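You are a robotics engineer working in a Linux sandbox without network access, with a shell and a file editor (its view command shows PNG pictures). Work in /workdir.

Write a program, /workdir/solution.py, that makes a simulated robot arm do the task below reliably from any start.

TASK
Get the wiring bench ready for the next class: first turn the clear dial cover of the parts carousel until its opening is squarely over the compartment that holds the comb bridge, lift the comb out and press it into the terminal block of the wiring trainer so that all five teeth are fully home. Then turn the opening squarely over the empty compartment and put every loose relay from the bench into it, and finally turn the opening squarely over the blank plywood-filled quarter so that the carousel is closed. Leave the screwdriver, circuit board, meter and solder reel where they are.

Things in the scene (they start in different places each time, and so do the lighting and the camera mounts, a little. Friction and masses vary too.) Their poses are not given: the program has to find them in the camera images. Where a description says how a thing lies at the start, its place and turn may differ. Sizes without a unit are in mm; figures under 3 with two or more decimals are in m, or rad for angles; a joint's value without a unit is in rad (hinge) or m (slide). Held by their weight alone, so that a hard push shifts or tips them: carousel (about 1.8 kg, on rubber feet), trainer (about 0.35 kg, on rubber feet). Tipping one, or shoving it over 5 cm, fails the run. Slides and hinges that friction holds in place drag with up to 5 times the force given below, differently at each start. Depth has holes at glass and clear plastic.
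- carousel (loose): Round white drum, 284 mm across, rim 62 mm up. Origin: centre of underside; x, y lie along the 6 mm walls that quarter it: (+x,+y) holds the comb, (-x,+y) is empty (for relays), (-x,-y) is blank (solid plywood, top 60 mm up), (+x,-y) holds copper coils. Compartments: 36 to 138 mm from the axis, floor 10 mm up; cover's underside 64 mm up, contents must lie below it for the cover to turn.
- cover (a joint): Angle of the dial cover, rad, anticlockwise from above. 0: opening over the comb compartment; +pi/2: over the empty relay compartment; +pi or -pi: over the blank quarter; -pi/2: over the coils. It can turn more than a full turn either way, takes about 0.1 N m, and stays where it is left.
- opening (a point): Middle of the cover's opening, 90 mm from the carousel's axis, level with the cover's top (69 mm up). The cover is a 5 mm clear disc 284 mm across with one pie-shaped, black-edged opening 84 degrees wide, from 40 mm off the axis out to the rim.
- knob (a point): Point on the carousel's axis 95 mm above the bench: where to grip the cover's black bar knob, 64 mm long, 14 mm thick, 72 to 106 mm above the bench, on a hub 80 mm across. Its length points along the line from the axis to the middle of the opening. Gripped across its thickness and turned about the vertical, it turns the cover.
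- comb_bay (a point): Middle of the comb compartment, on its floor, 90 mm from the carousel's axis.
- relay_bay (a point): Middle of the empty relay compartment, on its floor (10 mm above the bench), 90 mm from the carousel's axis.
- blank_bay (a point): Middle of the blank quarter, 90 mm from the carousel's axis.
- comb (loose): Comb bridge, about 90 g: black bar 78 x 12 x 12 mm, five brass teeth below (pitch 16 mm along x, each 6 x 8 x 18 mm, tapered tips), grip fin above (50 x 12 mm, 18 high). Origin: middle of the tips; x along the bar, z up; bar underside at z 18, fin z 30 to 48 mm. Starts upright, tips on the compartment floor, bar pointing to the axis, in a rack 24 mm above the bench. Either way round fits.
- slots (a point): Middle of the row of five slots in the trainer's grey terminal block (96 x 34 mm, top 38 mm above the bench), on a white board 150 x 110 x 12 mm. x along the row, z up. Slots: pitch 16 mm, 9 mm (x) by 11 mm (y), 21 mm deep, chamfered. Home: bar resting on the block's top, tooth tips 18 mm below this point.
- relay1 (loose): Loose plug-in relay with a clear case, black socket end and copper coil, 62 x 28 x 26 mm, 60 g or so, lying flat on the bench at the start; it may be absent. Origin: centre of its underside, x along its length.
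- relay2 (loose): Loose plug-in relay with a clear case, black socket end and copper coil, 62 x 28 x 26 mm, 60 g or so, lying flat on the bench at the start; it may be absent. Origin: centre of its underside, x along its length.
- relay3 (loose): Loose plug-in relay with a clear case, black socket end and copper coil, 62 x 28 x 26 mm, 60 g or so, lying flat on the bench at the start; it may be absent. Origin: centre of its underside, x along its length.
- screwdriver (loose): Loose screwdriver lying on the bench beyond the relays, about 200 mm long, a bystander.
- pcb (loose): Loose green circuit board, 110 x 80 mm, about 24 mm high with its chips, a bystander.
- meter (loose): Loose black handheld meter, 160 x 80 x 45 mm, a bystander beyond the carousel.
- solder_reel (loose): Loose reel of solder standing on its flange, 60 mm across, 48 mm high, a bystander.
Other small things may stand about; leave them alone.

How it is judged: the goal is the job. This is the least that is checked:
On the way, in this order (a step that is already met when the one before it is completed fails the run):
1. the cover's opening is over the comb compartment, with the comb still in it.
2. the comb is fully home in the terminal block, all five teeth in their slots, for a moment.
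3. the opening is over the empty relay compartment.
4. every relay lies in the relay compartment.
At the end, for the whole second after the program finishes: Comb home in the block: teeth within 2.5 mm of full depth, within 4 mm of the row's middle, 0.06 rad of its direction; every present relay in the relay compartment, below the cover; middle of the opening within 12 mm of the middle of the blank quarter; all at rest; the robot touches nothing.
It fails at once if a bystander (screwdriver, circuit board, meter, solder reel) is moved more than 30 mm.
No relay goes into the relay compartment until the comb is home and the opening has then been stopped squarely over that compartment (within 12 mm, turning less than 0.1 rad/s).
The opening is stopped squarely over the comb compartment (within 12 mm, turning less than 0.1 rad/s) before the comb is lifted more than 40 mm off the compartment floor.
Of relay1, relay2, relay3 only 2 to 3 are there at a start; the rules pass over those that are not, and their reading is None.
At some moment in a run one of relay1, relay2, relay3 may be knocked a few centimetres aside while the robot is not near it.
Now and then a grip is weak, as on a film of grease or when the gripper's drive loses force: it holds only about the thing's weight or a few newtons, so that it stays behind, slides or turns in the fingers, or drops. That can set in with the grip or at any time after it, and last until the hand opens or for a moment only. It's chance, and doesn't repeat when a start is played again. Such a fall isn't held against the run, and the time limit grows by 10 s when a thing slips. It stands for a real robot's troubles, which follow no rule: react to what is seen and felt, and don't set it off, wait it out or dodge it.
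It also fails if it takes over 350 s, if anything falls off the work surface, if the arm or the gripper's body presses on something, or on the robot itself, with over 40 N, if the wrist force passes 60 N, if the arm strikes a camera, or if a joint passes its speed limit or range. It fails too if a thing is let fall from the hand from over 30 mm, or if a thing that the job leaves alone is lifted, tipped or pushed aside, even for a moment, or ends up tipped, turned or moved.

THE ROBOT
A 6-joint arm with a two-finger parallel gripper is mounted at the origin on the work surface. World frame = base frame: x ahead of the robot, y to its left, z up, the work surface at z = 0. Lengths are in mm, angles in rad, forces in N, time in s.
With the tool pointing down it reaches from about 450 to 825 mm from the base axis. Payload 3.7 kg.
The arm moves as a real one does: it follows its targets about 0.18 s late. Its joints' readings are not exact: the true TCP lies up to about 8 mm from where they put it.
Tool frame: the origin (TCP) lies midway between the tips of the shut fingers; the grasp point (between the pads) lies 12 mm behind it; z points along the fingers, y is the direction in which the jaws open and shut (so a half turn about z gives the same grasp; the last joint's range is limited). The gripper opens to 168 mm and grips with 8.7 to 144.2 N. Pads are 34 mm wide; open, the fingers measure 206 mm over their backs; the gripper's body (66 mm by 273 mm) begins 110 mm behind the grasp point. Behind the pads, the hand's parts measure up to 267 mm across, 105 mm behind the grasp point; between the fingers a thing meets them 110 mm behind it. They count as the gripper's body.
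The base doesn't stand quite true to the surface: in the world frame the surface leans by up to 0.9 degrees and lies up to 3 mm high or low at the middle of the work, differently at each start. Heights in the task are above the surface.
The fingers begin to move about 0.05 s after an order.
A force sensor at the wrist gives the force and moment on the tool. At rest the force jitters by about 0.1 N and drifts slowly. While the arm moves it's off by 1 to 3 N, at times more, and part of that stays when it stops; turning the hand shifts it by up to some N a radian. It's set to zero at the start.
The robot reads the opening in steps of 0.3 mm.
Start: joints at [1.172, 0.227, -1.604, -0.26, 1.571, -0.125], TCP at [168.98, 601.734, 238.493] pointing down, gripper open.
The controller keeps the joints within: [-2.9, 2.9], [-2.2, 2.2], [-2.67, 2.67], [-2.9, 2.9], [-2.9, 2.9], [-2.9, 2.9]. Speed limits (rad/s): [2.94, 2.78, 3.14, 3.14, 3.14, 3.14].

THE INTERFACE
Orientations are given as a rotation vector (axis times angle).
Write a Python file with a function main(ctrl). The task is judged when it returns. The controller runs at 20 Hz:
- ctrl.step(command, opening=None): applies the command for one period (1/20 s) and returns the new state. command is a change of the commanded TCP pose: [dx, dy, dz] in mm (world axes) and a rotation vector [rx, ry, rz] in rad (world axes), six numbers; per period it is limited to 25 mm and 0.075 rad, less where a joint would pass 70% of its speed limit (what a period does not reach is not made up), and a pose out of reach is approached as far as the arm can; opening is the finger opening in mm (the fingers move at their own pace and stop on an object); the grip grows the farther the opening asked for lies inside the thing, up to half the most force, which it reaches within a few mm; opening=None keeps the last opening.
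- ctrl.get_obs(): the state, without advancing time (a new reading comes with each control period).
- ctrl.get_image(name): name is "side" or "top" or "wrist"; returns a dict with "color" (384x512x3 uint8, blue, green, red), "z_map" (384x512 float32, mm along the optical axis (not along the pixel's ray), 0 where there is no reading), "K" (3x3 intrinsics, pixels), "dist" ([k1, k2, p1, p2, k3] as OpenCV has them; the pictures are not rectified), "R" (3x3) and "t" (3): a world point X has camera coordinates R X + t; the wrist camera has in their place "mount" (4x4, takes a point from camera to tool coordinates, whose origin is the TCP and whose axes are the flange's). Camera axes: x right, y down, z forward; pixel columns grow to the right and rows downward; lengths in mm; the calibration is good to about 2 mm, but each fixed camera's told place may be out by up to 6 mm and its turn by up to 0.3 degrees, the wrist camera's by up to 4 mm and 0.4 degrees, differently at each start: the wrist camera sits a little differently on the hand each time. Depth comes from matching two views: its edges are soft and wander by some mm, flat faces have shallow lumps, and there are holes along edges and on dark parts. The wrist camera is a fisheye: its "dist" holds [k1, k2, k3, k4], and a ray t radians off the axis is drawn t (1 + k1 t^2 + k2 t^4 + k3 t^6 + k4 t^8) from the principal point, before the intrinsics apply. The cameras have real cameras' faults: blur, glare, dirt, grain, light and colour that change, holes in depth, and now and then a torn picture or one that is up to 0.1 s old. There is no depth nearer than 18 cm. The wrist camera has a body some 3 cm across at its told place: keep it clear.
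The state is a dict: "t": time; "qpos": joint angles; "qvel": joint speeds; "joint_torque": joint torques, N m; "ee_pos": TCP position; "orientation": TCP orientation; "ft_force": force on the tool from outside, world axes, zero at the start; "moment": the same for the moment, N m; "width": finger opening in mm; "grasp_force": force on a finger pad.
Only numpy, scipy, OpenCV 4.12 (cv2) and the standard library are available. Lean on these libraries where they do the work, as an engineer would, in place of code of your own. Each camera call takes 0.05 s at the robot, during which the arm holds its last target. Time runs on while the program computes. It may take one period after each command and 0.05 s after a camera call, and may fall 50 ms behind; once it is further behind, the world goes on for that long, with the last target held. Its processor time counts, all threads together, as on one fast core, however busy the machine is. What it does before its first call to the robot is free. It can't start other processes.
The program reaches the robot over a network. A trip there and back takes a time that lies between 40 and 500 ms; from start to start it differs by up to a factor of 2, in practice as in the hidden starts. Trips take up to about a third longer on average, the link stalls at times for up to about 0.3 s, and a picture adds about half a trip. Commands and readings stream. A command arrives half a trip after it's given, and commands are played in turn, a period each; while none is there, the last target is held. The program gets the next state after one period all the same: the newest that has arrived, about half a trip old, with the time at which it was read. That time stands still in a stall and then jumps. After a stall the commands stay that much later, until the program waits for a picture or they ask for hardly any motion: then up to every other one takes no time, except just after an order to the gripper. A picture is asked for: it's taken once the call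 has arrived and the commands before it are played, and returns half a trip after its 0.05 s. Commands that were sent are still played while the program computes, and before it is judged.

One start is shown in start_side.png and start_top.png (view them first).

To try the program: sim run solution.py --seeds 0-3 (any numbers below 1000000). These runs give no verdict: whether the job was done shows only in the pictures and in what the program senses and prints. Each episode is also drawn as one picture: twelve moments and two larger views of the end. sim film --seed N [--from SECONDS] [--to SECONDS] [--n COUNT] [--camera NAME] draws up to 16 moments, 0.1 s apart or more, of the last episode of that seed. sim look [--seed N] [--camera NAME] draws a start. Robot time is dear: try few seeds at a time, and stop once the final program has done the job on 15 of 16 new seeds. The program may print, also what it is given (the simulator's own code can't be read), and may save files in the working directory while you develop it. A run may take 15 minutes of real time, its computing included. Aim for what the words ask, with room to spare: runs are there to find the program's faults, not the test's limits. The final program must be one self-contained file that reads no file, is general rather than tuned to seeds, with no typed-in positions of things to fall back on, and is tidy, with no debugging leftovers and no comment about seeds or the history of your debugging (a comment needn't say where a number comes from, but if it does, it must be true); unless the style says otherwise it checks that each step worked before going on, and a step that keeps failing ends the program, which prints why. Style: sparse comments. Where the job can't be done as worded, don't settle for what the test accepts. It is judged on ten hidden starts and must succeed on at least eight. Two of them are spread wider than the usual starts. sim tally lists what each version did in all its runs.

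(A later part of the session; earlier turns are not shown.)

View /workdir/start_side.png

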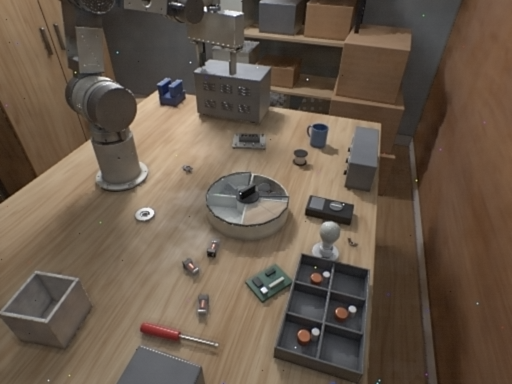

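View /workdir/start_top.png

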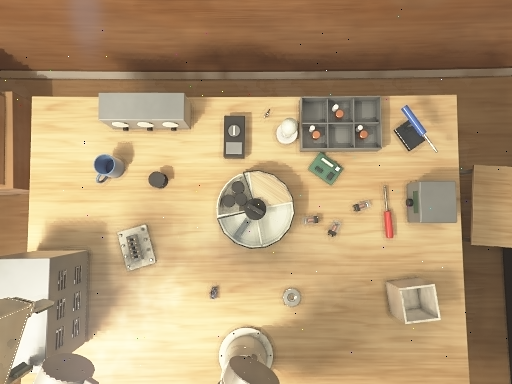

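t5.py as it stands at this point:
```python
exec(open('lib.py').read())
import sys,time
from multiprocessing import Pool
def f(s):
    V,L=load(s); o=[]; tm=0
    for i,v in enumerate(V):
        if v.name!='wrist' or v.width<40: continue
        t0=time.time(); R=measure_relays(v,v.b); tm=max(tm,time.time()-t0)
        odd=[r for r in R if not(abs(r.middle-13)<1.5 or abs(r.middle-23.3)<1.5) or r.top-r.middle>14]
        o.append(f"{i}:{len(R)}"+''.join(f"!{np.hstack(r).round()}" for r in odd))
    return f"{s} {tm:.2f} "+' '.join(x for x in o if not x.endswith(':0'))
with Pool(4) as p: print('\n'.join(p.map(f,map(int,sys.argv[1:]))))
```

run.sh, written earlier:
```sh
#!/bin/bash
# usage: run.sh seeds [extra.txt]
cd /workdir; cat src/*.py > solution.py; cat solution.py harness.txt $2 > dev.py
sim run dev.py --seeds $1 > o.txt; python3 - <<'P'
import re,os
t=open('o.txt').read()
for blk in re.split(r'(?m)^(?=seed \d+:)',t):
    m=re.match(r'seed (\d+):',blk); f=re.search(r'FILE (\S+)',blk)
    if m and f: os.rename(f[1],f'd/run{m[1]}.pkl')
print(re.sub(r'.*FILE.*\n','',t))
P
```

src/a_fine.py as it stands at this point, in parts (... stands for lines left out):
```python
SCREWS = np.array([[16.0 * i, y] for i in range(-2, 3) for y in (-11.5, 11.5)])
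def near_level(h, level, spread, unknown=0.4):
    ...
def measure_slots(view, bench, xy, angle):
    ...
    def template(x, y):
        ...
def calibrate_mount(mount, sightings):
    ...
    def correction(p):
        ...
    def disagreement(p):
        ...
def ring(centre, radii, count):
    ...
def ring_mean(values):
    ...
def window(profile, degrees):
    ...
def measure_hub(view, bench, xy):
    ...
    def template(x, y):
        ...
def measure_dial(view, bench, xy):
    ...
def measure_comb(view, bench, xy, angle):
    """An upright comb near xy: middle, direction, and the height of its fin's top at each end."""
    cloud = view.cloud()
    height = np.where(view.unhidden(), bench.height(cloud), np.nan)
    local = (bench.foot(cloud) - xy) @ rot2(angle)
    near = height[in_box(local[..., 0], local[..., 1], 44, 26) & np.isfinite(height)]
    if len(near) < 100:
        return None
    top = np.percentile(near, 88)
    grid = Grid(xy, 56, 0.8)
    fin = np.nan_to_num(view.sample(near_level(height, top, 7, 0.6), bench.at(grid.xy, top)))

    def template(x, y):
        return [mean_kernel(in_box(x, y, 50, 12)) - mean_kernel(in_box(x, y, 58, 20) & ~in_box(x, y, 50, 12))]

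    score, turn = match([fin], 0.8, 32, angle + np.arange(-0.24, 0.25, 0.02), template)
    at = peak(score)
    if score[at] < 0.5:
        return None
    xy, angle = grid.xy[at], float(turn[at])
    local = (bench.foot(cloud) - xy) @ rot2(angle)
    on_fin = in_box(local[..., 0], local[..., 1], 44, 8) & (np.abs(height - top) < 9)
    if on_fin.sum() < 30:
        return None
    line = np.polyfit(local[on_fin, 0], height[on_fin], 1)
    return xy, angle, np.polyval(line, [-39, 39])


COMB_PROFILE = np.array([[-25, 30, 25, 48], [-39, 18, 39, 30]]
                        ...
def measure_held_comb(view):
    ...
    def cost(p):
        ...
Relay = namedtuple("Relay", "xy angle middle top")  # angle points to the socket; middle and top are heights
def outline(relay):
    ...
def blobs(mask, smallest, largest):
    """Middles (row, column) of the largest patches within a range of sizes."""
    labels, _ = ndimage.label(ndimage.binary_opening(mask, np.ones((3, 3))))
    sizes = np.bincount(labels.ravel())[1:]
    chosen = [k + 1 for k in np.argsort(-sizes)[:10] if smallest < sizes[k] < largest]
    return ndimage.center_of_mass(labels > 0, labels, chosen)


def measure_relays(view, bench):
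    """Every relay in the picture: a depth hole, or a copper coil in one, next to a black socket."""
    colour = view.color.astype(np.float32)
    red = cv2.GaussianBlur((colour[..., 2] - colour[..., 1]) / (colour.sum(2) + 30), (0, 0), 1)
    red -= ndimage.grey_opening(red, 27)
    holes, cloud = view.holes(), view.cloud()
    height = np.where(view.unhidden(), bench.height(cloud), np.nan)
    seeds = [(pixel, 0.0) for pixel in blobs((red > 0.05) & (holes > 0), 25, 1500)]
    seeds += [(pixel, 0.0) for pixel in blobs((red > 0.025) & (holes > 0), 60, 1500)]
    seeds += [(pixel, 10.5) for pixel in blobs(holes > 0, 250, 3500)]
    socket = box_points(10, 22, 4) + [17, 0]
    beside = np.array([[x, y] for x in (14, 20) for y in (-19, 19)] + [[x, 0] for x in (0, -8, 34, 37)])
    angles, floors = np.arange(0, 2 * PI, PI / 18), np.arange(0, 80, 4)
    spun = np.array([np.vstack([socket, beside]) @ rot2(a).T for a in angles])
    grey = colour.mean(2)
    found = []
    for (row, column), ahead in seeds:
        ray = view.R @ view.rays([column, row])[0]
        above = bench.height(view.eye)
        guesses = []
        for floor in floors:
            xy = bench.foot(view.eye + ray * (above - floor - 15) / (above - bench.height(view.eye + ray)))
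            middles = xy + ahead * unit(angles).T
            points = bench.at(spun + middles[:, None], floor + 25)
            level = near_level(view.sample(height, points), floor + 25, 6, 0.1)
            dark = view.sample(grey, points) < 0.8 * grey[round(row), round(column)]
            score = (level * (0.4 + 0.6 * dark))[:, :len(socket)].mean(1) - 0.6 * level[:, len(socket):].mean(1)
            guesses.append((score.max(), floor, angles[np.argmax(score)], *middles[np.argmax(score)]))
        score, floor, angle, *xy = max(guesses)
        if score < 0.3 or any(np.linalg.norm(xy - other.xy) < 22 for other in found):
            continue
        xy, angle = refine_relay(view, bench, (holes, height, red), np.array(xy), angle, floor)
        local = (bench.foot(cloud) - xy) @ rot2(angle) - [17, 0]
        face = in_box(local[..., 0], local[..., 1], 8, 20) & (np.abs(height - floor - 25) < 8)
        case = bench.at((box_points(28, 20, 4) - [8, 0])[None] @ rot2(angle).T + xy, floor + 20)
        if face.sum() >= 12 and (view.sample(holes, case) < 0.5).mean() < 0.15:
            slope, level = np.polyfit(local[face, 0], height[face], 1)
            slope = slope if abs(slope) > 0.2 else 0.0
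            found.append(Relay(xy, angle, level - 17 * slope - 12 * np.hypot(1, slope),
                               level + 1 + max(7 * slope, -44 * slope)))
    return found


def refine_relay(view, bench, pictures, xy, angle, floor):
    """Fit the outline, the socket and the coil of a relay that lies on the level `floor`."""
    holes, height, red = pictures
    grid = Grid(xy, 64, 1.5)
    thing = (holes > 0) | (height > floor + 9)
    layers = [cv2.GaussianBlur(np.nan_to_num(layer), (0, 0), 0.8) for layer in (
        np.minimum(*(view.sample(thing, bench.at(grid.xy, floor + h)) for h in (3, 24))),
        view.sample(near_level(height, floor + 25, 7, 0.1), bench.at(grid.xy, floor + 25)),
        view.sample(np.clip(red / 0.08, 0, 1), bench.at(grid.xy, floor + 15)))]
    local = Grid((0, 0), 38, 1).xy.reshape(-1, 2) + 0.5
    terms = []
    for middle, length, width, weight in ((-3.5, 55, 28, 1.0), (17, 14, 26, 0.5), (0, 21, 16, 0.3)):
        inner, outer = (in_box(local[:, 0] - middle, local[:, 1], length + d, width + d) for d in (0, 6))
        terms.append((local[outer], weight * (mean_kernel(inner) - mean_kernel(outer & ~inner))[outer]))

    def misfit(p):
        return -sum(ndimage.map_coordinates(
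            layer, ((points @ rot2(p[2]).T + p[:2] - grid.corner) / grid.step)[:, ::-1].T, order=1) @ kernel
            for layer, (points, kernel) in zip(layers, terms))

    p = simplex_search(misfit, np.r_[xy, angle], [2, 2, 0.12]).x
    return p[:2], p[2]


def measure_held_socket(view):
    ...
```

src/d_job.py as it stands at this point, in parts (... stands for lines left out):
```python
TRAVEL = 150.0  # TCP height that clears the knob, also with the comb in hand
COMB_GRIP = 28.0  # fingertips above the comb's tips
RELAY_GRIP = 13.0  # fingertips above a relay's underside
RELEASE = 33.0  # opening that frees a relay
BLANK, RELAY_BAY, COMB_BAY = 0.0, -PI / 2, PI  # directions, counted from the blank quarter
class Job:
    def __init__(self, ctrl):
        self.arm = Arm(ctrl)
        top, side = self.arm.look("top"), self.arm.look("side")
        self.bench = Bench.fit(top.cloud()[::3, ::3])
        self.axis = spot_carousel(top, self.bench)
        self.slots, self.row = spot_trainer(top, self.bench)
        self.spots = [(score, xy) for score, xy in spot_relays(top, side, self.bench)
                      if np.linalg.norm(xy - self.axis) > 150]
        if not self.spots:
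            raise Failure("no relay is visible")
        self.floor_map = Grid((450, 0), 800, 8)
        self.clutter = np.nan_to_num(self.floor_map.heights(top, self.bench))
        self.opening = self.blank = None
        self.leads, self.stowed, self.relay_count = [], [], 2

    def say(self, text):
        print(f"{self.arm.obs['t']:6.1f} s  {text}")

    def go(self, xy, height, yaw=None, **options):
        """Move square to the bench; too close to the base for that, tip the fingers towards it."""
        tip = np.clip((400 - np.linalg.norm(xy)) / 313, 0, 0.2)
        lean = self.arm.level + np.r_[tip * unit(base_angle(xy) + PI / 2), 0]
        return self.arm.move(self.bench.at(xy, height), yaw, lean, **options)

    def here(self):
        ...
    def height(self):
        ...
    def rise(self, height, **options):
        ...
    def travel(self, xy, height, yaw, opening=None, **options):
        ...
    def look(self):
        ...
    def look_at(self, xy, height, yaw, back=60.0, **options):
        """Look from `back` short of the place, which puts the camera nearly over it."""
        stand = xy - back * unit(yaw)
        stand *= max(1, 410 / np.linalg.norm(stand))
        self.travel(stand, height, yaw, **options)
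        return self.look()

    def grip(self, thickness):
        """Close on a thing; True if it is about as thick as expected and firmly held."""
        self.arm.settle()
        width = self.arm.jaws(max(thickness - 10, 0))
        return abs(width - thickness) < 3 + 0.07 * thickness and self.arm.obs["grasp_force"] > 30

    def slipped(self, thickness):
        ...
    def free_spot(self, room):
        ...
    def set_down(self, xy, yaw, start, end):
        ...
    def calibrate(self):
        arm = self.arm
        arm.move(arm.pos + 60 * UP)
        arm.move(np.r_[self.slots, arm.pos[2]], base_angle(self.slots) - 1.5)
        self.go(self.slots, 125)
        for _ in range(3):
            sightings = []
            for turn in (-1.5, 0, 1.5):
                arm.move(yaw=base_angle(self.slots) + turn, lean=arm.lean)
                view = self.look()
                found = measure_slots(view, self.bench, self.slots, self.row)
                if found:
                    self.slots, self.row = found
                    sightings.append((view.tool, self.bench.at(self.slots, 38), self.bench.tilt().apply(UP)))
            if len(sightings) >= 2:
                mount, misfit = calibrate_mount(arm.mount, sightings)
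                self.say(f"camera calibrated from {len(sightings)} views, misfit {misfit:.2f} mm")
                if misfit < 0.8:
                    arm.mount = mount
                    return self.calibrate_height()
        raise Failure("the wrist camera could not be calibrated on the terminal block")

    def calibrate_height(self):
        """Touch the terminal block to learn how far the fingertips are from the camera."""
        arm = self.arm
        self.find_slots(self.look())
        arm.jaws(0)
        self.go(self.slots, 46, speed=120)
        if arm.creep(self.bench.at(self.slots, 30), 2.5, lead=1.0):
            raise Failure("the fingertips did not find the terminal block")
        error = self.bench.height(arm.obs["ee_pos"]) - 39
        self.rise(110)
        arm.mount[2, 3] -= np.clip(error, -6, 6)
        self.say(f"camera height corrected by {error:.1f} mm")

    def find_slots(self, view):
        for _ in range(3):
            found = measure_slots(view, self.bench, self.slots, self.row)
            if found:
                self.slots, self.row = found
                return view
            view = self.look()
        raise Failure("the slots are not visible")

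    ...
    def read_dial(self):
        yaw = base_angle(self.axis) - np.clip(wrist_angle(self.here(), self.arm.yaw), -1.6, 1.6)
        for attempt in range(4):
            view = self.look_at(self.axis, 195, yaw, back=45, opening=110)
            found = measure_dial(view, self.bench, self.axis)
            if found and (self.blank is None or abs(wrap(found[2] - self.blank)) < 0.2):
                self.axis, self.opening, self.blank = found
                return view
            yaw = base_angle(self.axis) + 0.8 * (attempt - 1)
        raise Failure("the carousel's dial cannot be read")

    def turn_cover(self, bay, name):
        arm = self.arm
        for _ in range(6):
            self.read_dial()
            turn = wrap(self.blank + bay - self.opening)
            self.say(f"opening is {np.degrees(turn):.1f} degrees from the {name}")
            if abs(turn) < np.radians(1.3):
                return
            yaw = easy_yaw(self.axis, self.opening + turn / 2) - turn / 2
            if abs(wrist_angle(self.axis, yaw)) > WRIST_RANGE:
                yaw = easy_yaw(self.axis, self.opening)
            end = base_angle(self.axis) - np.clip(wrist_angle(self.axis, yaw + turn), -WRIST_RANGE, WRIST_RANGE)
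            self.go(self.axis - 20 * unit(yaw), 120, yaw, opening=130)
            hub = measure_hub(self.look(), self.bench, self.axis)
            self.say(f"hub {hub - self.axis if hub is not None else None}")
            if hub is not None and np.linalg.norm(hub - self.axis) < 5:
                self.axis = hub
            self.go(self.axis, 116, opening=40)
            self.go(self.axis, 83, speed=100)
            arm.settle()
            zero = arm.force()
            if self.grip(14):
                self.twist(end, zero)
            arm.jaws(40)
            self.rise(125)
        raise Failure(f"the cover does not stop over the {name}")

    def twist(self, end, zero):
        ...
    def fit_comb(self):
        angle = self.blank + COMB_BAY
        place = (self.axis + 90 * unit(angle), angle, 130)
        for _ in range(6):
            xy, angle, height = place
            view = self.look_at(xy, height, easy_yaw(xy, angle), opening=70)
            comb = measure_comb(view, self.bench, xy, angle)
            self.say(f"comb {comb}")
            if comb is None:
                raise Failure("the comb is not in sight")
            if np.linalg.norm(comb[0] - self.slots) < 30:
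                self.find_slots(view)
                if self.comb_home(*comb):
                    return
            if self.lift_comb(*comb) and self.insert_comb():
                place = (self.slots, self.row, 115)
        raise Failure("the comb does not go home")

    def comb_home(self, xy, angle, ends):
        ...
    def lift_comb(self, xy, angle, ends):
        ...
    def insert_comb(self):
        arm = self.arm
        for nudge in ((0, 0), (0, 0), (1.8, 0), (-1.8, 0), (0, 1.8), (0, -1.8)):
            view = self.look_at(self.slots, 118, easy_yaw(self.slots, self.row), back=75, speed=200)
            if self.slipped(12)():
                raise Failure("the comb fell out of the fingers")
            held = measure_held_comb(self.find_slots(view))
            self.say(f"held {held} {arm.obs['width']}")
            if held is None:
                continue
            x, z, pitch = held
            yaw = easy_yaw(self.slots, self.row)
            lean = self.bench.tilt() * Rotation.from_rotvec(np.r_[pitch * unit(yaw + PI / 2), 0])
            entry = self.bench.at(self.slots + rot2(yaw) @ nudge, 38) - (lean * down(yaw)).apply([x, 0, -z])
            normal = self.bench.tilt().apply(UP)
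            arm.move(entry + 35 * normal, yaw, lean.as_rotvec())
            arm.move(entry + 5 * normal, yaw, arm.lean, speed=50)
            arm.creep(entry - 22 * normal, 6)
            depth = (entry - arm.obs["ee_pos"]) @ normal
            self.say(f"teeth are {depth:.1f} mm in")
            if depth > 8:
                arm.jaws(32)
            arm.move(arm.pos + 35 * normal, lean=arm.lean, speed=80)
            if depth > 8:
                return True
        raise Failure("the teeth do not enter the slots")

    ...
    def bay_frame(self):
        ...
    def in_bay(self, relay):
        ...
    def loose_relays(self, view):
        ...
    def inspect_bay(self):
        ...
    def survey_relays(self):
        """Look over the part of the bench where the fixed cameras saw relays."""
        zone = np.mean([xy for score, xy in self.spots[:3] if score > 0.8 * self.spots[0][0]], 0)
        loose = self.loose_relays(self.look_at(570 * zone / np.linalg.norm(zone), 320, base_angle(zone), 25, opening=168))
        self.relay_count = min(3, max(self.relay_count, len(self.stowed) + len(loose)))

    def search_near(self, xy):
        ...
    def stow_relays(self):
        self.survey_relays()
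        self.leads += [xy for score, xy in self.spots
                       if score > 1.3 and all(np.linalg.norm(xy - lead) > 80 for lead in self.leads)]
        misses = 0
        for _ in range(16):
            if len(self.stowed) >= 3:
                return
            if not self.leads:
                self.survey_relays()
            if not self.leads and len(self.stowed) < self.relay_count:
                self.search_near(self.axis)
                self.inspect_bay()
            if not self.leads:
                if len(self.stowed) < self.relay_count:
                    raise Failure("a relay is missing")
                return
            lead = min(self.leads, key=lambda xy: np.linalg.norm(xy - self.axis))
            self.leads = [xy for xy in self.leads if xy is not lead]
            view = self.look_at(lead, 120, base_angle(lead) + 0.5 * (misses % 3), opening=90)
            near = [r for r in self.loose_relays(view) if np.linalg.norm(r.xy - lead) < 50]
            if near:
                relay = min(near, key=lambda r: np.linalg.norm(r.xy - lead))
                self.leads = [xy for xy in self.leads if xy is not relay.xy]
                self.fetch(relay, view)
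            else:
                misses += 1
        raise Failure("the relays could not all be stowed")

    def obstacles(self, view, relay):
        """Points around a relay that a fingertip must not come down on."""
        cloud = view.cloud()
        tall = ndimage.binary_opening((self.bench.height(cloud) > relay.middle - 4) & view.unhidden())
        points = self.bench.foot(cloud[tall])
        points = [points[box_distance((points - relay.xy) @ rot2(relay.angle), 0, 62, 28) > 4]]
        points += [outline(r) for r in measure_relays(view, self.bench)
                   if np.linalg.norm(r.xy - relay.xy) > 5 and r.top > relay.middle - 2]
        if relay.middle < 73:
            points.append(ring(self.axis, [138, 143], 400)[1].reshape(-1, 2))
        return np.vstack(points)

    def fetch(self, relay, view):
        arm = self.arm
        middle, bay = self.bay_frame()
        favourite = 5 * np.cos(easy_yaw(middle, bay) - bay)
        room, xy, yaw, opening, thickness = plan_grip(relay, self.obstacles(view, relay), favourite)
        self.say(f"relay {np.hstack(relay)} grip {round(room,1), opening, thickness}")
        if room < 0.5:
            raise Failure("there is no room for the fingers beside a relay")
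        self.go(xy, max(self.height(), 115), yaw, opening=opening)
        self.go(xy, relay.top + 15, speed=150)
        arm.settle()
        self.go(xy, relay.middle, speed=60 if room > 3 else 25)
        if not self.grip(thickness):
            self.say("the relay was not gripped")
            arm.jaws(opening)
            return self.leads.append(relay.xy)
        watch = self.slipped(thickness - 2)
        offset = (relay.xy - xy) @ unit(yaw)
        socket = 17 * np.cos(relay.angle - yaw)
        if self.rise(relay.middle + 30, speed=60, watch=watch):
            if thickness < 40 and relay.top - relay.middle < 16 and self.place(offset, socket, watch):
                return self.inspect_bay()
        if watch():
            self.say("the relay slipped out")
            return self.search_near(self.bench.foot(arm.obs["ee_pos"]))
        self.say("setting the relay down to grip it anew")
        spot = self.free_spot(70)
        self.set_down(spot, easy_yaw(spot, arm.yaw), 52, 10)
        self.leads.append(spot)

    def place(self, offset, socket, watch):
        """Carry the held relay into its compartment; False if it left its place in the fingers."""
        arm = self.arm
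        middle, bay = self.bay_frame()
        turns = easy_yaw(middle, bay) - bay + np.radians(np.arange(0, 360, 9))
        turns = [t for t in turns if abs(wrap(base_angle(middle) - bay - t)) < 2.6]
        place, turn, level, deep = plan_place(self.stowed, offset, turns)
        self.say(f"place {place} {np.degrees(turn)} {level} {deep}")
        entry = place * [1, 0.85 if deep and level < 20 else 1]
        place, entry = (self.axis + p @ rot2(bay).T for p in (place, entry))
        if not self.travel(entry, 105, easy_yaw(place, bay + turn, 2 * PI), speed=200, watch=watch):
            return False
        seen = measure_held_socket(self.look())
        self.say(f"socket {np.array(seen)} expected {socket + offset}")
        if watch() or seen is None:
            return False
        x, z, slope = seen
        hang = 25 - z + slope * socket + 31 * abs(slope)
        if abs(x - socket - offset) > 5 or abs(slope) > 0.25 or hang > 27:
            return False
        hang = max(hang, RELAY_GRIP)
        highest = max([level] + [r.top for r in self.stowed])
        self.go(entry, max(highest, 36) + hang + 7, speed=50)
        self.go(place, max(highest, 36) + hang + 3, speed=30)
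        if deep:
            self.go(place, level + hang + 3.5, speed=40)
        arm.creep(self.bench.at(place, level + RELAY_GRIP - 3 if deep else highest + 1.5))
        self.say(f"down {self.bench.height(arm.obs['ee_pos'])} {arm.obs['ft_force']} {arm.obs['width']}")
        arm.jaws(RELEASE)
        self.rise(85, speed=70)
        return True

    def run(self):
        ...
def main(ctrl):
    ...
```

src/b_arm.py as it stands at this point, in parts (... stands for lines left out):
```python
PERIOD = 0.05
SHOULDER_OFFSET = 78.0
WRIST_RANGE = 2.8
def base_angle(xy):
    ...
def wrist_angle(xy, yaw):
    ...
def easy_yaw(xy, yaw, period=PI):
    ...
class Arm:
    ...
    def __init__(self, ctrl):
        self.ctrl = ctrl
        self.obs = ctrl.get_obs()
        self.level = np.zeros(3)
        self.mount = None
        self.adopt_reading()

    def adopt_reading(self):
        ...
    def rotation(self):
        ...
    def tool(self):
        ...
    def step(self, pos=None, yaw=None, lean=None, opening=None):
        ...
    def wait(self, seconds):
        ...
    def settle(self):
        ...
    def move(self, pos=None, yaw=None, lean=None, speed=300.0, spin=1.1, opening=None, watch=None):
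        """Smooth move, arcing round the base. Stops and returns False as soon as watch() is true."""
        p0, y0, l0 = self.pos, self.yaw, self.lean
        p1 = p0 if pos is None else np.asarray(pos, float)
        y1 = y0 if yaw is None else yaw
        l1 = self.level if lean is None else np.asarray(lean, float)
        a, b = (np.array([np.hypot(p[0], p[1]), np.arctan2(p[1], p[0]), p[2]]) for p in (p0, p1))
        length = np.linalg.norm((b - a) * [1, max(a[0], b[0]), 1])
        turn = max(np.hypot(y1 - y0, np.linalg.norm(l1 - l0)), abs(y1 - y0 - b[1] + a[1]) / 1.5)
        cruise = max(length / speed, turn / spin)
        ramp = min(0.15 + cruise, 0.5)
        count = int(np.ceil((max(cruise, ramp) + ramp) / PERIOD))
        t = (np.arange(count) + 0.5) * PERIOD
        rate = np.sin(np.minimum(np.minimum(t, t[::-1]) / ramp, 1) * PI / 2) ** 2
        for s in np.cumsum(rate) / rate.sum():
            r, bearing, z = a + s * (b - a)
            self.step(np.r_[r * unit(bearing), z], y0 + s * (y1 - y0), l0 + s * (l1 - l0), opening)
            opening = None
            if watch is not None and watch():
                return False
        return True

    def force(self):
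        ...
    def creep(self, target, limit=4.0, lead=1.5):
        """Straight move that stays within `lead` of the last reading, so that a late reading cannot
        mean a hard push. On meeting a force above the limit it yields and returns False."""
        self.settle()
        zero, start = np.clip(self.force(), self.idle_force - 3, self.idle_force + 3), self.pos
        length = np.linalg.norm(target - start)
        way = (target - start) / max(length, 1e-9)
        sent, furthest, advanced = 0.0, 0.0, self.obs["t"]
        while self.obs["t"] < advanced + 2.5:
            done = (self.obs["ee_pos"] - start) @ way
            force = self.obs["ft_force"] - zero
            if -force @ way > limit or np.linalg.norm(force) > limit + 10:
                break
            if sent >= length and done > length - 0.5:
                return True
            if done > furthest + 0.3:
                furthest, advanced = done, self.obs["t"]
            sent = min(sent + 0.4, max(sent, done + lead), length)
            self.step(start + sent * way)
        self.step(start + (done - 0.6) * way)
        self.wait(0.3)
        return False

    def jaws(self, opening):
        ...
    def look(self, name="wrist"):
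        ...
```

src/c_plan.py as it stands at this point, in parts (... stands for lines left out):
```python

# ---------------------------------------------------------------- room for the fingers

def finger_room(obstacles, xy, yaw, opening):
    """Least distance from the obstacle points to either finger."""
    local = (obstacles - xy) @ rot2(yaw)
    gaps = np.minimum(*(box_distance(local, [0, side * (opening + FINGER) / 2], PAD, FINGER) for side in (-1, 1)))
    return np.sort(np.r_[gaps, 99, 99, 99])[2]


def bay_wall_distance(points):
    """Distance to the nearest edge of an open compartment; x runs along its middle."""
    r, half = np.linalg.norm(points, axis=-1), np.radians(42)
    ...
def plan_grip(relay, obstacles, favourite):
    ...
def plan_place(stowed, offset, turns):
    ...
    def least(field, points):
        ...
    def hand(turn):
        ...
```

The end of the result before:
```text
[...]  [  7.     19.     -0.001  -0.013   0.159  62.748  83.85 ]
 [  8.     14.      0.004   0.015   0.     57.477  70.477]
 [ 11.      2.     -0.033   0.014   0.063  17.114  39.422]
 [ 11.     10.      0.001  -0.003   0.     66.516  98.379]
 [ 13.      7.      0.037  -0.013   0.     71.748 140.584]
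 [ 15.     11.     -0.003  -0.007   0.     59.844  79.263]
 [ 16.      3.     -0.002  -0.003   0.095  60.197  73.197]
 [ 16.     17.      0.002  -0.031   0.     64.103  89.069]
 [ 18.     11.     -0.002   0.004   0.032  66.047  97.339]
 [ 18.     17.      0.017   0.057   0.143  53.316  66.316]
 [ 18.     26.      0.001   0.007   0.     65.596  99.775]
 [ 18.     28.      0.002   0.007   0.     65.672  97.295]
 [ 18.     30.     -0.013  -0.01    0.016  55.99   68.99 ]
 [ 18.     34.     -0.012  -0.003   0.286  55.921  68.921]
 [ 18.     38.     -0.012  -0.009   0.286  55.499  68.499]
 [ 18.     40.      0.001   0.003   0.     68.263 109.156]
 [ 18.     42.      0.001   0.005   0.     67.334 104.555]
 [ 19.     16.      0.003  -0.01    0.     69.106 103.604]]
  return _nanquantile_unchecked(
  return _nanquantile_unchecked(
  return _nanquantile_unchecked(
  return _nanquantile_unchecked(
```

```bash
cd /workdir; python3 - <<'E'
s=open('src/a_fine.py').read()
i=s.index("def measure_relays"); j=s.index("def refine_relay")
s=s[:i]+'''def measure_relays(view, bench):
    """Every relay in the picture: a depth hole with a copper coil in it, next to a black socket."""
    colour = view.color.astype(np.float32)
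    grey = colour.mean(2)
    red = cv2.GaussianBlur((colour[..., 2] - colour[..., 1]) / (colour.sum(2) + 30), (0, 0), 1)
    redder = red - ndimage.grey_opening(red, 27)
    holes, cloud = view.holes(), view.cloud()
    height = np.where(view.unhidden(), bench.height(cloud), np.nan)
    seeds = [(pixel, 0.0) for pixel in blobs((redder > 0.05) & (holes > 0), 25, 1500)]
    seeds += [(pixel, 0.0) for pixel in blobs((redder > 0.025) & (holes > 0), 60, 1500)]
    seeds += [(pixel, 10.5) for pixel in blobs(holes > 0, 250, 3500)]
    found = []
    for pixel, ahead in seeds:
        score, floor, angle, *xy = guess_relay(view, bench, height, grey, pixel, ahead)
        if score < 0.3 or any(np.linalg.norm(xy - other.xy) < 22 for other in found):
            continue
        xy, angle = refine_relay(view, bench, (holes, height, redder), np.array(xy), angle, floor)
        local = (bench.foot(cloud) - xy) @ rot2(angle) - [17, 0]
        face = in_box(local[..., 0], local[..., 1], 8, 20) & (np.abs(height - floor - 25) < 8)

        def part(picture, x, length, width, level):
            points = (box_points(length, width, 3) + [x, 0]) @ rot2(angle).T + xy
            return np.nan_to_num(view.sample(picture, bench.at(points[None], floor + level)))

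        if face.sum() < 12 or part(holes, -8, 28, 20, 20).mean() < 0.8:
            continue
        slope, level = np.polyfit(local[face, 0], height[face], 1)
        slope = slope if abs(slope) > 0.2 else 0.0
        relay = Relay(xy, angle, level - 17 * slope - 12 * np.hypot(1, slope), level + 1 + max(7 * slope, -44 * slope))
        coil = np.median(part(red, 0, 14, 10, 15)) - max(np.median(part(red, x, 8, 20, 20)) for x in (-22, 17))
        if coil > 0.02 or (abs(relay.middle - 13) < 2.5 and not slope):
            found.append(relay)
    return found


def guess_relay(view, bench, height, grey, pixel, ahead):
    """Try levels and turns for a relay whose middle is `ahead` of a pixel: a dark plateau where the
    socket would be, and none around it. Returns the best (score, level, angle, x, y)."""
    socket = box_points(10, 22, 4) + [17, 0]
    beside = np.array([[x, y] for x in (14, 20) for y in (-19, 19)] + [[x, 0] for x in (0, -8, 34, 37)])
    angles = np.arange(0, 2 * PI, PI / 18)
    spun = np.array([np.vstack([socket, beside]) @ rot2(a).T for a in angles])
    ray, above = view.R @ view.rays(pixel[::-1])[0], bench.height(view.eye)
    guesses = []
    for floor in range(0, 80, 4):
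        xy = bench.foot(view.eye + ray * (above - floor - 15) / (above - bench.height(view.eye + ray)))
        middles = xy + ahead * unit(angles).T
        points = bench.at(spun + middles[:, None], floor + 25)
        level = near_level(view.sample(height, points), floor + 25, 6, 0.1)
        dark = view.sample(grey, points) < 0.8 * grey[round(pixel[0]), round(pixel[1])]
        score = (level * (0.4 + 0.6 * dark))[:, :len(socket)].mean(1) - 0.6 * level[:, len(socket):].mean(1)
        k = np.argmax(score)
        guesses.append((score[k], floor, angles[k], *middles[k]))
    return max(guesses)


'''+s[j:]
s=s.replace('''    top = np.percentile(near, 88)
''','''    top = np.percentile(near, 88)
    if not 52 < top < 92:
        return None
''')
open('src/a_fine.py','w').write(s)
E
cat > src/d_job.py <<'E'

# ---------------------------------------------------------------- the job

COMB_GRIP = 28.0  # fingertips above the comb's tips
RELAY_GRIP = 13.0  # fingertips above a relay's underside
BLANK, RELAY_BAY, COMB_BAY = 0.0, -PI / 2, PI  # directions, counted from the blank quarter


class Job:
    def __init__(self, ctrl):
        self.arm = Arm(ctrl)
        for attempts_left in (2, 1, 0):
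            try:
                self.overview()
                break
            except Failure:
                if not attempts_left:
                    raise
        self.opening = self.blank = None
        self.leads, self.stowed, self.relay_count = [], [], 2

    def overview(self):
        top, side = self.arm.look("top"), self.arm.look("side")
        self.bench = Bench.fit(top.cloud()[::3, ::3])
        self.axis = spot_carousel(top, self.bench)
        self.slots, self.row = spot_trainer(top, self.bench)
        self.spots = [(score, xy) for score, xy in spot_relays(top, side, self.bench)
                      if np.linalg.norm(xy - self.axis) > 150]
        if not self.spots:
            raise Failure("no relay is visible")
        self.floor_map = Grid((450, 0), 800, 8)
        self.clutter = np.nan_to_num(self.floor_map.heights(top, self.bench))

    def run(self):
        self.calibrate()
        self.turn_cover(COMB_BAY, "comb compartment")
        self.fit_comb()
        self.turn_cover(RELAY_BAY, "relay compartment")
        self.stow_relays()
        self.turn_cover(BLANK, "blank quarter")
        self.say("done")

    def say(self, text):
        print(f"{self.arm.obs['t']:6.1f} s  {text}")

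    # ---- moving over the bench

    def here(self):
        return self.bench.foot(self.arm.pos)

    def height(self):
        return self.bench.height(self.arm.pos)

    def go(self, xy, height, yaw=None, **options):
        """Move square to the bench; too close to the base for that, tip the fingers towards it."""
        tip = np.clip((400 - np.linalg.norm(xy)) / 313, 0, 0.2)
        lean = self.bench.tilt().as_rotvec() + np.r_[tip * unit(base_angle(xy) + PI / 2), 0]
        return self.arm.move(self.bench.at(xy, height), yaw, lean, **options)

    def rise(self, height, **options):
        return self.height() > height - 1 or self.go(self.here(), height, **options)

    def travel(self, xy, height, yaw, opening=None, **options):
        """Up, across and down, clearing the cover or the knob with the comb in hand."""
        past_knob = np.linalg.norm(np.linspace(self.here(), xy, 20) - self.axis, axis=1).min() < 130
        over = max(height, 150 if past_knob else 115)
        return (self.rise(over, **options) and self.go(xy, over, yaw, opening=opening, **options)
                and (over == height or self.go(xy, height, **options)))

    def look(self):
        view = self.arm.look()
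        self.bench = self.bench.seen_in(view)
        return view

    def look_at(self, xy, height, yaw, back=60.0, **options):
        """Look from `back` short of the place, which puts the camera nearly over it."""
        stand = xy - back * unit(yaw)
        stand *= max(1, 410 / np.linalg.norm(stand))
        self.travel(stand, height, yaw, **options)
        return self.look()

    def grip(self, thickness):
        """Close on a thing; True if it is about as thick as expected and firmly held."""
        self.arm.settle()
        width = self.arm.jaws(max(thickness - 10, 0))
        return abs(width - thickness) < 3 + 0.07 * thickness and self.arm.obs["grasp_force"] > 30

    def lost(self, thickness):
        return self.arm.obs["width"] < thickness - 7

    # ---- camera

    def calibrate(self):
        arm = self.arm
        arm.move(arm.pos + 60 * UP)
        arm.move(np.r_[self.slots, arm.pos[2]], base_angle(self.slots) - 1.5)
        self.go(self.slots, 125)
        for _ in range(3):
            sightings = []
            for turn in (-1.5, 0, 1.5):
                arm.move(yaw=base_angle(self.slots) + turn)
                view = self.look()
                found = measure_slots(view, self.bench, self.slots, self.row)
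                if found:
                    self.slots, self.row = found
                    sightings.append((view.tool, self.bench.at(self.slots, 38), self.bench.tilt().apply(UP)))
            if len(sightings) >= 2:
                mount, misfit = calibrate_mount(arm.mount, sightings)
                if misfit < 0.8:
                    arm.mount = mount
                    return self.calibrate_height()
        raise Failure("the wrist camera could not be calibrated on the terminal block")

    def calibrate_height(self):
        """Touch the terminal block to learn how far the fingertips are from the camera."""
        arm = self.arm
        self.find_slots(self.look())
        arm.jaws(0)
        self.go(self.slots, 46, speed=120)
        if arm.creep(self.bench.at(self.slots, 30), 2.5, lead=1.0):
            raise Failure("the fingertips did not find the terminal block")
        arm.mount[2, 3] -= np.clip(self.bench.height(arm.stopped_at) - 39, -6, 6)
        self.rise(55, speed=60)

    def find_slots(self, view):
        for _ in range(3):
            found = measure_slots(view, self.bench, self.slots, self.row)
            if found:
                self.slots, self.row = found
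                return view
            view = self.look()
        raise Failure("the slots are not visible")

    # ---- cover

    def read_dial(self):
        yaw = base_angle(self.axis) - np.clip(wrist_angle(self.here(), self.arm.yaw), -1.6, 1.6)
        for attempt in range(4):
            found = measure_dial(self.look_at(self.axis, 195, yaw, back=45, opening=110), self.bench, self.axis)
            if found and (self.blank is None or abs(wrap(found[2] - self.blank)) < 0.2):
                self.axis, self.opening, self.blank = found
                return
            yaw = base_angle(self.axis) + 0.8 * (attempt - 1)
        raise Failure("the carousel's dial cannot be read")

    def turn_cover(self, bay, name):
        arm = self.arm
        for _ in range(6):
            self.read_dial()
            turn = wrap(self.blank + bay - self.opening)
            self.say(f"the opening is {abs(np.degrees(turn)):.1f} degrees from the {name}")
            if abs(turn) < np.radians(1.7):
                return
            yaw = easy_yaw(self.axis, self.opening + turn / 2) - turn / 2
            if abs(wrist_angle(self.axis, yaw)) > WRIST_RANGE:
                yaw = easy_yaw(self.axis, self.opening)
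            end = base_angle(self.axis) - np.clip(wrist_angle(self.axis, yaw + turn), -WRIST_RANGE, WRIST_RANGE)
            self.go(self.axis - 20 * unit(yaw), 120, yaw, opening=130)
            hub = measure_hub(self.look(), self.bench, self.axis)
            if hub is not None and np.linalg.norm(hub - self.axis) < 5:
                self.axis = hub
            self.go(self.axis, 116, opening=40)
            self.go(self.axis, 83, speed=100)
            arm.settle()
            zero = arm.force()
            if self.grip(14):
                self.twist(end, zero)
            arm.jaws(40)
        raise Failure(f"the cover does not stop over the {name}")

    def twist(self, end, zero):
        """Turn the knob, slowing and yielding under force so that the carousel is not dragged."""
        arm = self.arm
        start, progress = arm.yaw, 0.0
        duration = 0.5 + abs(end - start) / 0.6
        while progress < 1.1:
            force = arm.obs["ft_force"] - zero
            size = np.linalg.norm(force)
            if size > 40:
                return
            progress += PERIOD / duration * np.clip(1.6 - size / 12, 0.15, 1)
            give = np.sign(force) * np.clip(np.abs(force) - 2, 0, 20) * 0.003
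            arm.step(arm.pos + give, start + (end - start) * (1 - np.cos(PI * min(progress, 1))) / 2)
        arm.settle()

    # ---- comb

    def fit_comb(self):
        rack = (self.axis + 90 * unit(self.blank + COMB_BAY), self.blank + COMB_BAY)
        places = [rack, rack]
        for _ in range(7):
            comb = self.find_comb(places)
            if self.comb_home(*comb):
                return self.say("the comb is home")
            places = [comb[:2], comb[:2]]
            if self.lift_comb(*comb):
                entered = self.insert_comb()
                block = (self.slots, self.row)
                places = [block, block] if entered else [rack, block]
        raise Failure("the comb does not go home")

    def find_comb(self, places):
        for xy, angle in places:
            view = self.look_at(xy, 125, easy_yaw(xy, angle), opening=70)
            comb = measure_comb(view, self.bench, xy, angle)
            if comb:
                if np.linalg.norm(xy - self.slots) < 30:
                    self.find_slots(view)
                return comb
        raise Failure("the comb stands neither in its rack nor in the block; it may have fallen over")

    def comb_home(self, xy, angle, ends):
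        return ends.max() < 68 + 1.8 and np.linalg.norm(xy - self.slots) < 3.5 and abs(wrap(angle - self.row, PI)) < 0.07

    def lift_comb(self, xy, angle, ends):
        arm = self.arm
        self.go(xy, max(90, ends.max() + 10), easy_yaw(xy, angle), opening=32)
        arm.settle()
        self.go(xy, ends.mean() - 48 + COMB_GRIP, speed=70)
        if self.grip(12):
            self.rise(self.height() + 20, speed=40)
            arm.settle()
            if not self.lost(12):
                return True
        self.say("the grip on the comb failed")
        arm.jaws(32)
        return False

    def insert_comb(self):
        """True once the teeth are in and the comb is let go; False if it was lost on the way."""
        arm = self.arm
        for nudge in ((0, 0), (0, 0), (1.8, 0), (-1.8, 0), (0, 1.8), (0, -1.8)):
            view = self.look_at(self.slots, 118, easy_yaw(self.slots, self.row), back=75, speed=200)
            if self.lost(12):
                self.say("the comb slipped out")
                return False
            held = measure_held_comb(self.find_slots(view))
            if held is None:
                continue
            x, z, pitch = held
            yaw, normal = easy_yaw(self.slots, self.row), self.bench.tilt().apply(UP)
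            lean = self.bench.tilt() * Rotation.from_rotvec(np.r_[pitch * unit(yaw + PI / 2), 0])
            entry = self.bench.at(self.slots + rot2(yaw) @ nudge, 38) - (lean * down(yaw)).apply([x, 0, -z])
            arm.move(entry + 35 * normal, yaw, lean.as_rotvec())
            arm.move(entry + 5 * normal, speed=50)
            arm.creep(entry - 21 * normal, 6)
            entered = (entry - arm.stopped_at) @ normal > 8
            if entered:
                arm.jaws(32)
            arm.move(arm.pos + 35 * normal, speed=80)
            if entered:
                return True
            self.say("the teeth missed the slots")
        raise Failure("the teeth do not enter the slots")

    # ---- relays

    def bay_frame(self):
        angle = self.blank + RELAY_BAY
        return self.axis + 90 * unit(angle), angle

    def in_bay(self, relay):
        """The relay in the relay compartment's frame, or None if it does not lie there below the cover."""
        angle = self.bay_frame()[1]
        local = relay._replace(xy=(relay.xy - self.axis) @ rot2(angle), angle=relay.angle - angle)
        return local if bay_wall_distance(local.xy) > 3 and relay.top < 63.2 else None

    def note_loose(self, relays):
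        """Those of the relays that are not stowed; their places are kept as leads to follow."""
        loose = [r for r in relays if not self.in_bay(r) and np.linalg.norm(r.xy) < 840]
        self.leads = [r.xy for r in loose] + [
            lead for lead in self.leads if all(np.linalg.norm(lead - r.xy) > 35 for r in loose)]
        return loose

    def inspect_bay(self, expected=0):
        middle, angle = self.bay_frame()
        for turn in (0, 0.6, -0.6):
            yaw = easy_yaw(middle, angle) + turn
            view = self.look_at(middle, 170, yaw, back=55 + 30 * np.cos(yaw - angle), opening=120)
            found = measure_dial(view, self.bench, self.axis)
            if found and abs(wrap(found[2] - self.blank)) < 0.05 and np.linalg.norm(found[0] - self.axis) < 6:
                self.axis, self.opening, self.blank = found
            relays = measure_relays(view, self.bench)
            self.stowed = [r for r in map(self.in_bay, relays) if r]
            on_top = [r for r in self.note_loose(relays) if r.top > 45]
            if len(self.stowed) + len(on_top) >= expected:
                break
        self.say(f"relays in their compartment: {len(self.stowed)}")
        if not on_top and abs(wrap(self.opening - self.bay_frame()[1])) > np.radians(3):
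            self.turn_cover(RELAY_BAY, "relay compartment")

    def search(self, xy, height):
        view = self.look_at(xy, height, base_angle(xy), back=30, opening=168)
        return self.note_loose(measure_relays(view, self.bench))

    def survey_relays(self):
        """Look over the part of the bench where the fixed cameras saw relays."""
        zone = np.mean([xy for score, xy in self.spots[:3] if score > 0.8 * self.spots[0][0]], 0)
        loose = self.search(570 * zone / np.linalg.norm(zone), 320)
        self.relay_count = min(3, max(self.relay_count, len(self.stowed) + len(loose)))

    def stow_relays(self):
        self.survey_relays()
        self.leads += [xy for score, xy in self.spots
                       if score > 1.3 and all(np.linalg.norm(xy - lead) > 90 for lead in self.leads)]
        misses = 0
        for _ in range(16):
            if len(self.stowed) >= 3:
                return
            if not self.leads:
                self.survey_relays()
            if not self.leads and len(self.stowed) < self.relay_count:
                self.search(self.axis, 320)
                self.inspect_bay()
            if not self.leads:
                if len(self.stowed) < self.relay_count:
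                    raise Failure("a relay is missing")
                return
            lead = min(self.leads, key=lambda xy: np.linalg.norm(xy - self.axis))
            self.leads = [xy for xy in self.leads if xy is not lead]
            on_top = np.linalg.norm(lead - self.axis) < 160
            view = self.look_at(lead, 150 if on_top else 120, base_angle(lead) + 0.5 * (misses % 3), opening=90)
            relays = measure_relays(view, self.bench)
            near = [r for r in self.note_loose(relays) if np.linalg.norm(r.xy - lead) < 50]
            if not near:
                misses += 1
                continue
            relay = min(near, key=lambda r: np.linalg.norm(r.xy - lead))
            self.leads = [xy for xy in self.leads if xy is not relay.xy]
            self.fetch(relay, self.obstacles(view, relay, relays))
        raise Failure("the relays could not all be stowed")

    def obstacles(self, view, relay, relays):
        """Points around a relay that a fingertip must not come down on."""
        cloud = view.cloud()
        tall = ndimage.binary_opening((self.bench.height(cloud) > relay.middle - 4) & view.unhidden())
        points = self.bench.foot(cloud[tall])
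        points = [points[box_distance((points - relay.xy) @ rot2(relay.angle), 0, 62, 28) > 4]]
        points += [outline(r) for r in relays if r is not relay and r.top > relay.middle - 2]
        if relay.middle < 73:
            disc = ring(self.axis, np.arange(36, 145, 2), 400)[1].reshape(-1, 2)
            points.append(disc[bay_wall_distance((disc - self.axis) @ rot2(self.opening)) < 0])
        return np.vstack(points)

    def fetch(self, relay, obstacles):
        arm = self.arm
        middle, bay = self.bay_frame()
        favourite = 5 * np.cos(easy_yaw(middle, bay) - bay)
        room, xy, yaw, opening, thickness = plan_grip(relay, obstacles, favourite)
        if room < 0.5:
            raise Failure("there is no room for the fingers beside a relay")
        self.go(xy, self.height(), yaw, opening=opening)
        self.go(xy, relay.top + 15, speed=150)
        arm.settle()
        self.go(xy, relay.middle, speed=60 if room > 3 else 25)
        if not self.grip(thickness):
            self.say("the grip on a relay failed")
            arm.jaws(opening)
            return self.leads.append(relay.xy)

        def watch():
            return self.lost(thickness)

        level = relay.top - relay.middle < 16
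        offset, socket = (relay.xy - xy) @ unit(yaw), 17 * np.cos(relay.angle - yaw)
        lifted = self.rise(relay.middle + 30, speed=60, watch=watch)
        if lifted and level and thickness < 40 and self.place(offset, socket, watch):
            return self.inspect_bay(len(self.stowed) + 1)
        if watch():
            self.say("a relay slipped out")
            self.search(self.bench.foot(arm.obs["ee_pos"]), 250)
            return self.inspect_bay()
        self.say("setting a relay down to grip it anew")
        self.set_down(22 if level and thickness > 40 else 46)

    def place(self, offset, socket, watch):
        """Carry the held relay into its compartment; False if it left its place in the fingers."""
        arm = self.arm
        middle, bay = self.bay_frame()
        turns = easy_yaw(middle, bay) - bay + np.radians(np.arange(0, 360, 9))
        turns = [t for t in turns if abs(wrap(base_angle(middle) - bay - t)) < 2.6]
        place, turn, level, deep = plan_place(self.stowed, offset, turns)
        entry = place * [1, 0.85 if deep and level < 20 else 1]
        place, entry = (self.axis + p @ rot2(bay).T for p in (place, entry))
        if not self.travel(entry, 105, easy_yaw(place, bay + turn, 2 * PI), speed=200, watch=watch):
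            return False
        seen = measure_held_socket(self.look()) or measure_held_socket(self.look())
        if watch() or seen is None:
            return False
        x, z, slope = seen
        hang = max(25 - z + slope * socket + 31 * abs(slope), RELAY_GRIP)
        if abs(x - socket - offset) > 5 or abs(slope) > 0.25 or hang > 27:
            return False
        highest = max([36] + [r.top for r in self.stowed])
        self.go(entry, highest + hang + 7, speed=50)
        self.go(place, highest + hang + 3, speed=30)
        if deep:
            self.go(place, level + hang + 3.5, speed=40)
        arm.creep(self.bench.at(place, level + RELAY_GRIP - 3 if deep else 37.5), lead=1.3)
        arm.jaws(RELEASE)
        self.rise(85, speed=70)
        return True

    def set_down(self, start):
        """Lower the held relay onto a free spot of the bench nearby, and let go."""
        xy = self.floor_map.xy
        clear = ndimage.distance_transform_edt(np.abs(ndimage.median_filter(self.clutter, 3)) < 9) * 8
        for thing, radius in [(self.axis, 145)] + [(lead, 35) for lead in self.leads]:
            clear = np.minimum(clear, np.linalg.norm(xy - thing, axis=-1) - radius)
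        reach = np.linalg.norm(xy, axis=-1)
        score = np.minimum(clear, 85) - 0.05 * np.linalg.norm(xy - self.here(), axis=-1)
        spot = xy[peak(np.where((reach > 450) & (reach < 720) & (xy[..., 0] > 150), score, -np.inf))]
        self.travel(spot, start, easy_yaw(spot, self.arm.yaw), speed=150)
        self.look()
        self.arm.creep(self.bench.at(spot, 9), 3, lead=2.0)
        self.arm.jaws(max(self.arm.obs["width"], 28) + 14)
        self.leads.append(spot)


def main(ctrl):
    try:
        Job(ctrl).run()
    except Failure as reason:
        print("stopped:", reason)
E
python3 - <<'E'
s=open('src/b_arm.py').read()
s=s.replace("        self.level = np.zeros(3)\n        self.mount = None\n","        self.mount = self.stopped_at = None\n")
s=s.replace("l1 = self.level if lean is None","l1 = l0 if lean is None")
s=s.replace('''            done = (self.obs["ee_pos"] - start) @ way
''','''            self.stopped_at = self.obs["ee_pos"]
            done = (self.stopped_at - start) @ way
''')
open('src/b_arm.py','w').write(s)
s=open('src/c_plan.py').read()
s=s.replace("room for the fingers\n\n","room for the fingers\n\nRELEASE = 33.0  # opening that frees a relay\n\n\n",1)
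open('src/c_plan.py','w').write(s)
s=open('harness.txt').read()
s=s.replace("    try: _main(ctrl)","""    G=globals()
    def spy(n,fmt=lambda r:r):
        f=G[n]
        def g(*a,**k):
            r=f(*a,**k); print('          >',n,fmt(r)); return r
        G[n]=g
    spy('measure_comb'); spy('measure_held_comb'); spy('plan_place'); spy('plan_grip'); spy('measure_held_socket',np.array)
    _ib=Job.inspect_bay
    def ib(self,*a):
        _ib(self,*a); print('          >',[np.hstack(r).round(1).tolist() for r in self.stowed])
    Job.inspect_bay=ib
    try: _main(ctrl)""")
open('harness.txt','w').write(s)
E
OMP_NUM_THREADS=1 python3 t5.py $(seq 1 19)
cat > inj1.txt <<'E'

# staged mishaps (development only)
_place=Job.place; _lift=Job.lift_comb; _fs=Job.find_slots
N={'p':0,'i':0}
def place(self,offset,socket,watch):
    N['p']+=1; arm=self.arm
    mid,bay=self.bay_frame()
    if N['p']==1:      # leave it on the cover
        p=self.axis+95*unit(bay+2.0); self.travel(p,100,easy_yaw(p,0.7))
    elif N['p']==3:    # let it fall across the first one
        r=self.stowed[0]; p=self.axis+(r.xy+[0,-np.sign(r.xy[1])*24])@rot2(bay).T; self.travel(p,58,easy_yaw(p,bay+PI/2),speed=100)
    else: return _place(self,offset,socket,watch)
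    arm.jaws(36); self.rise(125); arm.jaws(10); print('STAGED drop'); return False
Job.place=place
def lift(self,xy,angle,ends):
    arm=self.arm; yaw=easy_yaw(xy,angle); lean=self.bench.tilt().as_rotvec()+np.r_[0.14*unit(yaw+PI/2),0]
    arm.move(self.bench.at(xy+4*unit(yaw),90),yaw,lean,opening=32); arm.settle(); arm.move(self.bench.at(xy+4*unit(yaw),ends.mean()-48+33),speed=60)
    ok=self.grip(12); arm.move(arm.pos+60*UP,speed=60); N['i']=1; print('STAGED crooked comb'); return ok
Job.lift_comb=lift
def fs(self,view):
    v=_fs(self,view)
    if N['i']==1: N['i']=2; self.slots=self.slots+8*unit(self.row); print('STAGED miss')
    return v
Job.find_slots=fs
E
time ./run.sh 17-18 inj1.txt
```

```text
1 0.32 12:1 14:2 15:2 17:1 18:1 20:2 22:2
2 0.28 8:1 11:1 14:3 15:2 17:1 18:2 20:2 21:1 23:3 24:3 25:3 26:3 27:3
3 0.37 7:2 8:1 11:2 14:3 15:1 17:1 18:2 20:2 21:1 23:3 24:3 25:3 26:3 27:3
4 0.40 7:2 8:1 13:2 14:3 16:1 17:1 19:2 20:1 22:3 23:3
5 0.42 7:1 11:1 12:1 13:2 14:2 16:1 17:1 18:1 20:2 21:2 22:1 24:3 25:3 26:3
6 0.31 11:2 13:3 14:2 16:2 17:3 18:3 20:2 21:1 22:1 24:3 25:3
7 0.29 7:1 8:1 9:1 10:1 13:1 14:1 15:2 16:1 18:1 19:2 21:2 22:1 24:3 25:3
8 0.29 13:1 14:1 16:1 18:1 20:2 21:1 23:3 24:3 25:3
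9 0.24 12:1 13:2 14:2 15:2 17:1 18:1 19:1 21:2 22:2 23:2 24:2
10 0.35 11:2 12:2 13:2 14:3 16:3 17:1 19:3 20:1 22:3 23:3
11 0.40 8:1 11:3 12:2 13:2 14:2 16:2 17:2 19:3 20:3 22:3 23:3
12 0.30 7:1 15:1 17:2 19:1 20:1 22:2 23:1 24:2
13 0.33 15:1 16:1 18:1 19:1 20:1 21:1 23:2 25:2
14 0.25 15:2 16:2 18:1 19:1 21:2 23:2
15 0.34 8:1 9:1 12:1 13:1 15:2 16:2 18:1 19:1 21:2 22:1 23:1 25:3 26:3
16 0.29 14:1 15:2 16:2 17:2 19:1 20:1 22:2 23:1 25:3 26:3 27:3
17 0.26 15:1 16:1 17:1 19:1 20:1 22:2 23:2 24:2 25:2
18 0.27 15:1 16:2 17:1 18:2 19:2 21:1 22:1 23:1 24:1 25:1 26:1 27:1 28:1 29:1 30:1 31:1 32:1 33:1 34:1 35:1 36:1 37:1 38:1 39:1 40:1 41:1 42:1
19 0.46 12:1 13:1 14:1 15:2 16:2 18:2 19:1 21:2 22:1 24:3 25:3
seed 17: ran (191.63 s, 4.58 s of it while the program computed)
  peaks (forces smoothed over 0.04 s; joint_speed as a share of its limit): {'wrist_N': 15.09, 'joint_speed': 0.39}
  printed:
      31.0 s  the opening is 54.5 degrees from the comb compartment
      44.6 s  the opening is 0.0 degrees from the comb compartment
              > measure_comb (array([488.58,  16.07]), 3.6888246536254883, array([58.14, 58.77]))
    STAGED crooked comb
    STAGED miss
              > measure_held_comb [ -0.21 -33.05   0.14]
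      65.1 s  the teeth missed the slots
              > measure_held_comb [ -0.8  -33.1    0.13]
              > measure_comb (array([428.46, 425.06]), 2.9339256286621094, array([68.42, 68.51]))
      83.4 s  the comb is home
      87.7 s  the opening is 90.0 degrees from the relay compartment
     102.2 s  the opening is 0.5 degrees from the relay compartment
              > plan_grip (99.0, array([ 406.05, -332.5 ]), -0.2895978371371315, 44, 27)
    STAGED drop
     122.3 s  a relay slipped out
     128.5 s  relays in their compartment: 0
              > []
              > plan_grip (65.36378320755342, array([614.47, 145.01]), 0.6342796416382707, 44, 27)
              > plan_place (array([ 98., -32.]), 0.0, 10.0, True)
              > measure_held_socket [12.86 12.66  0.02]
     153.4 s  relays in their compartment: 1
              > [[92.2, -32.8, 6.3, 23.4, 36.4]]
              > plan_grip (62.27324226113682, array([ 578.12, -386.15]), 0.6770165036659788, 44, 27)
    STAGED drop
     174.0 s  a relay slipped out
     180.1 s  relays in their compartment: 1
              > [[92.6, -35.2, 6.3, 23.4, 36.4]]
     190.0 s  relays in their compartment: 1
              > [[92.5, -35.4, 6.3, 23.3, 36.3]]
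    stopped: a relay is missing
seed 18: ran (212.02 s, 4.28 s of it while the program computed)
  peaks (forces smoothed over 0.04 s; joint_speed as a share of its limit): {'wrist_N': 27.05, 'joint_speed': 0.39}
  printed:
      29.1 s  the opening is 64.5 degrees from the comb compartment
      41.9 s  the opening is 0.0 degrees from the comb compartment
              > measure_comb (array([495.56, 230.24]), 2.195481538772583, array([58.57, 58.42]))
    STAGED crooked comb
    STAGED miss
              > measure_held_comb [ -0.13 -31.85   0.14]
      62.7 s  the teeth missed the slots
              > measure_held_comb [ -0.03 -31.83   0.14]
              > measure_comb (array([334.31, 358.27]), 0.261461466550827, array([68.57, 68.5 ]))
      80.6 s  the comb is home
      84.3 s  the opening is 90.5 degrees from the relay compartment
      97.3 s  the opening is 1.0 degrees from the relay compartment
              > plan_grip (5.987812293569455, array([ 548.88, -317.49]), -1.6233375319566217, 76, 60)
     110.5 s  setting a relay down to grip it anew
              > plan_grip (43.70568100520303, array([ 516.53, -254.42]), -0.05612921892272815, 44, 27)
    STAGED drop
     134.4 s  a relay slipped out
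     139.9 s  relays in their compartment: 0
              > []
              > plan_grip (30.707964666523566, array([622.79, 114.89]), 0.7329115391970713, 44, 27)
              > plan_place (array([ 98., -32.]), 3.141592653589793, 10.0, True)
              > measure_held_socket [22.4  13.14 -0.01]
     162.6 s  relays in their compartment: 1
              > [[92.2, -33.5, 3.1, 23.6, 36.6]]
              > plan_grip (68.26872979400454, array([ 517.14, -360.06]), -0.43813693358210815, 44, 27)
    STAGED drop
     183.7 s  a relay slipped out
     189.7 s  relays in their compartment: 2
              > [[86.0, 22.7, 5.0, 23.3, 36.3], [92.2, -33.5, 3.1, 23.7, 36.7]]
     197.0 s  the opening is 90.5 degrees from the blank quarter
     210.5 s  the opening is 1.0 degrees from the blank quarter
     210.5 s  done
seed 17 drawn, picture: /workdir/pics/film_40_17.png
seed 18 drawn, picture: /workdir/pics/film_40_18.png
2 run


real	3m16.209s
user	0m0.062s
sys	0m0.020s
```

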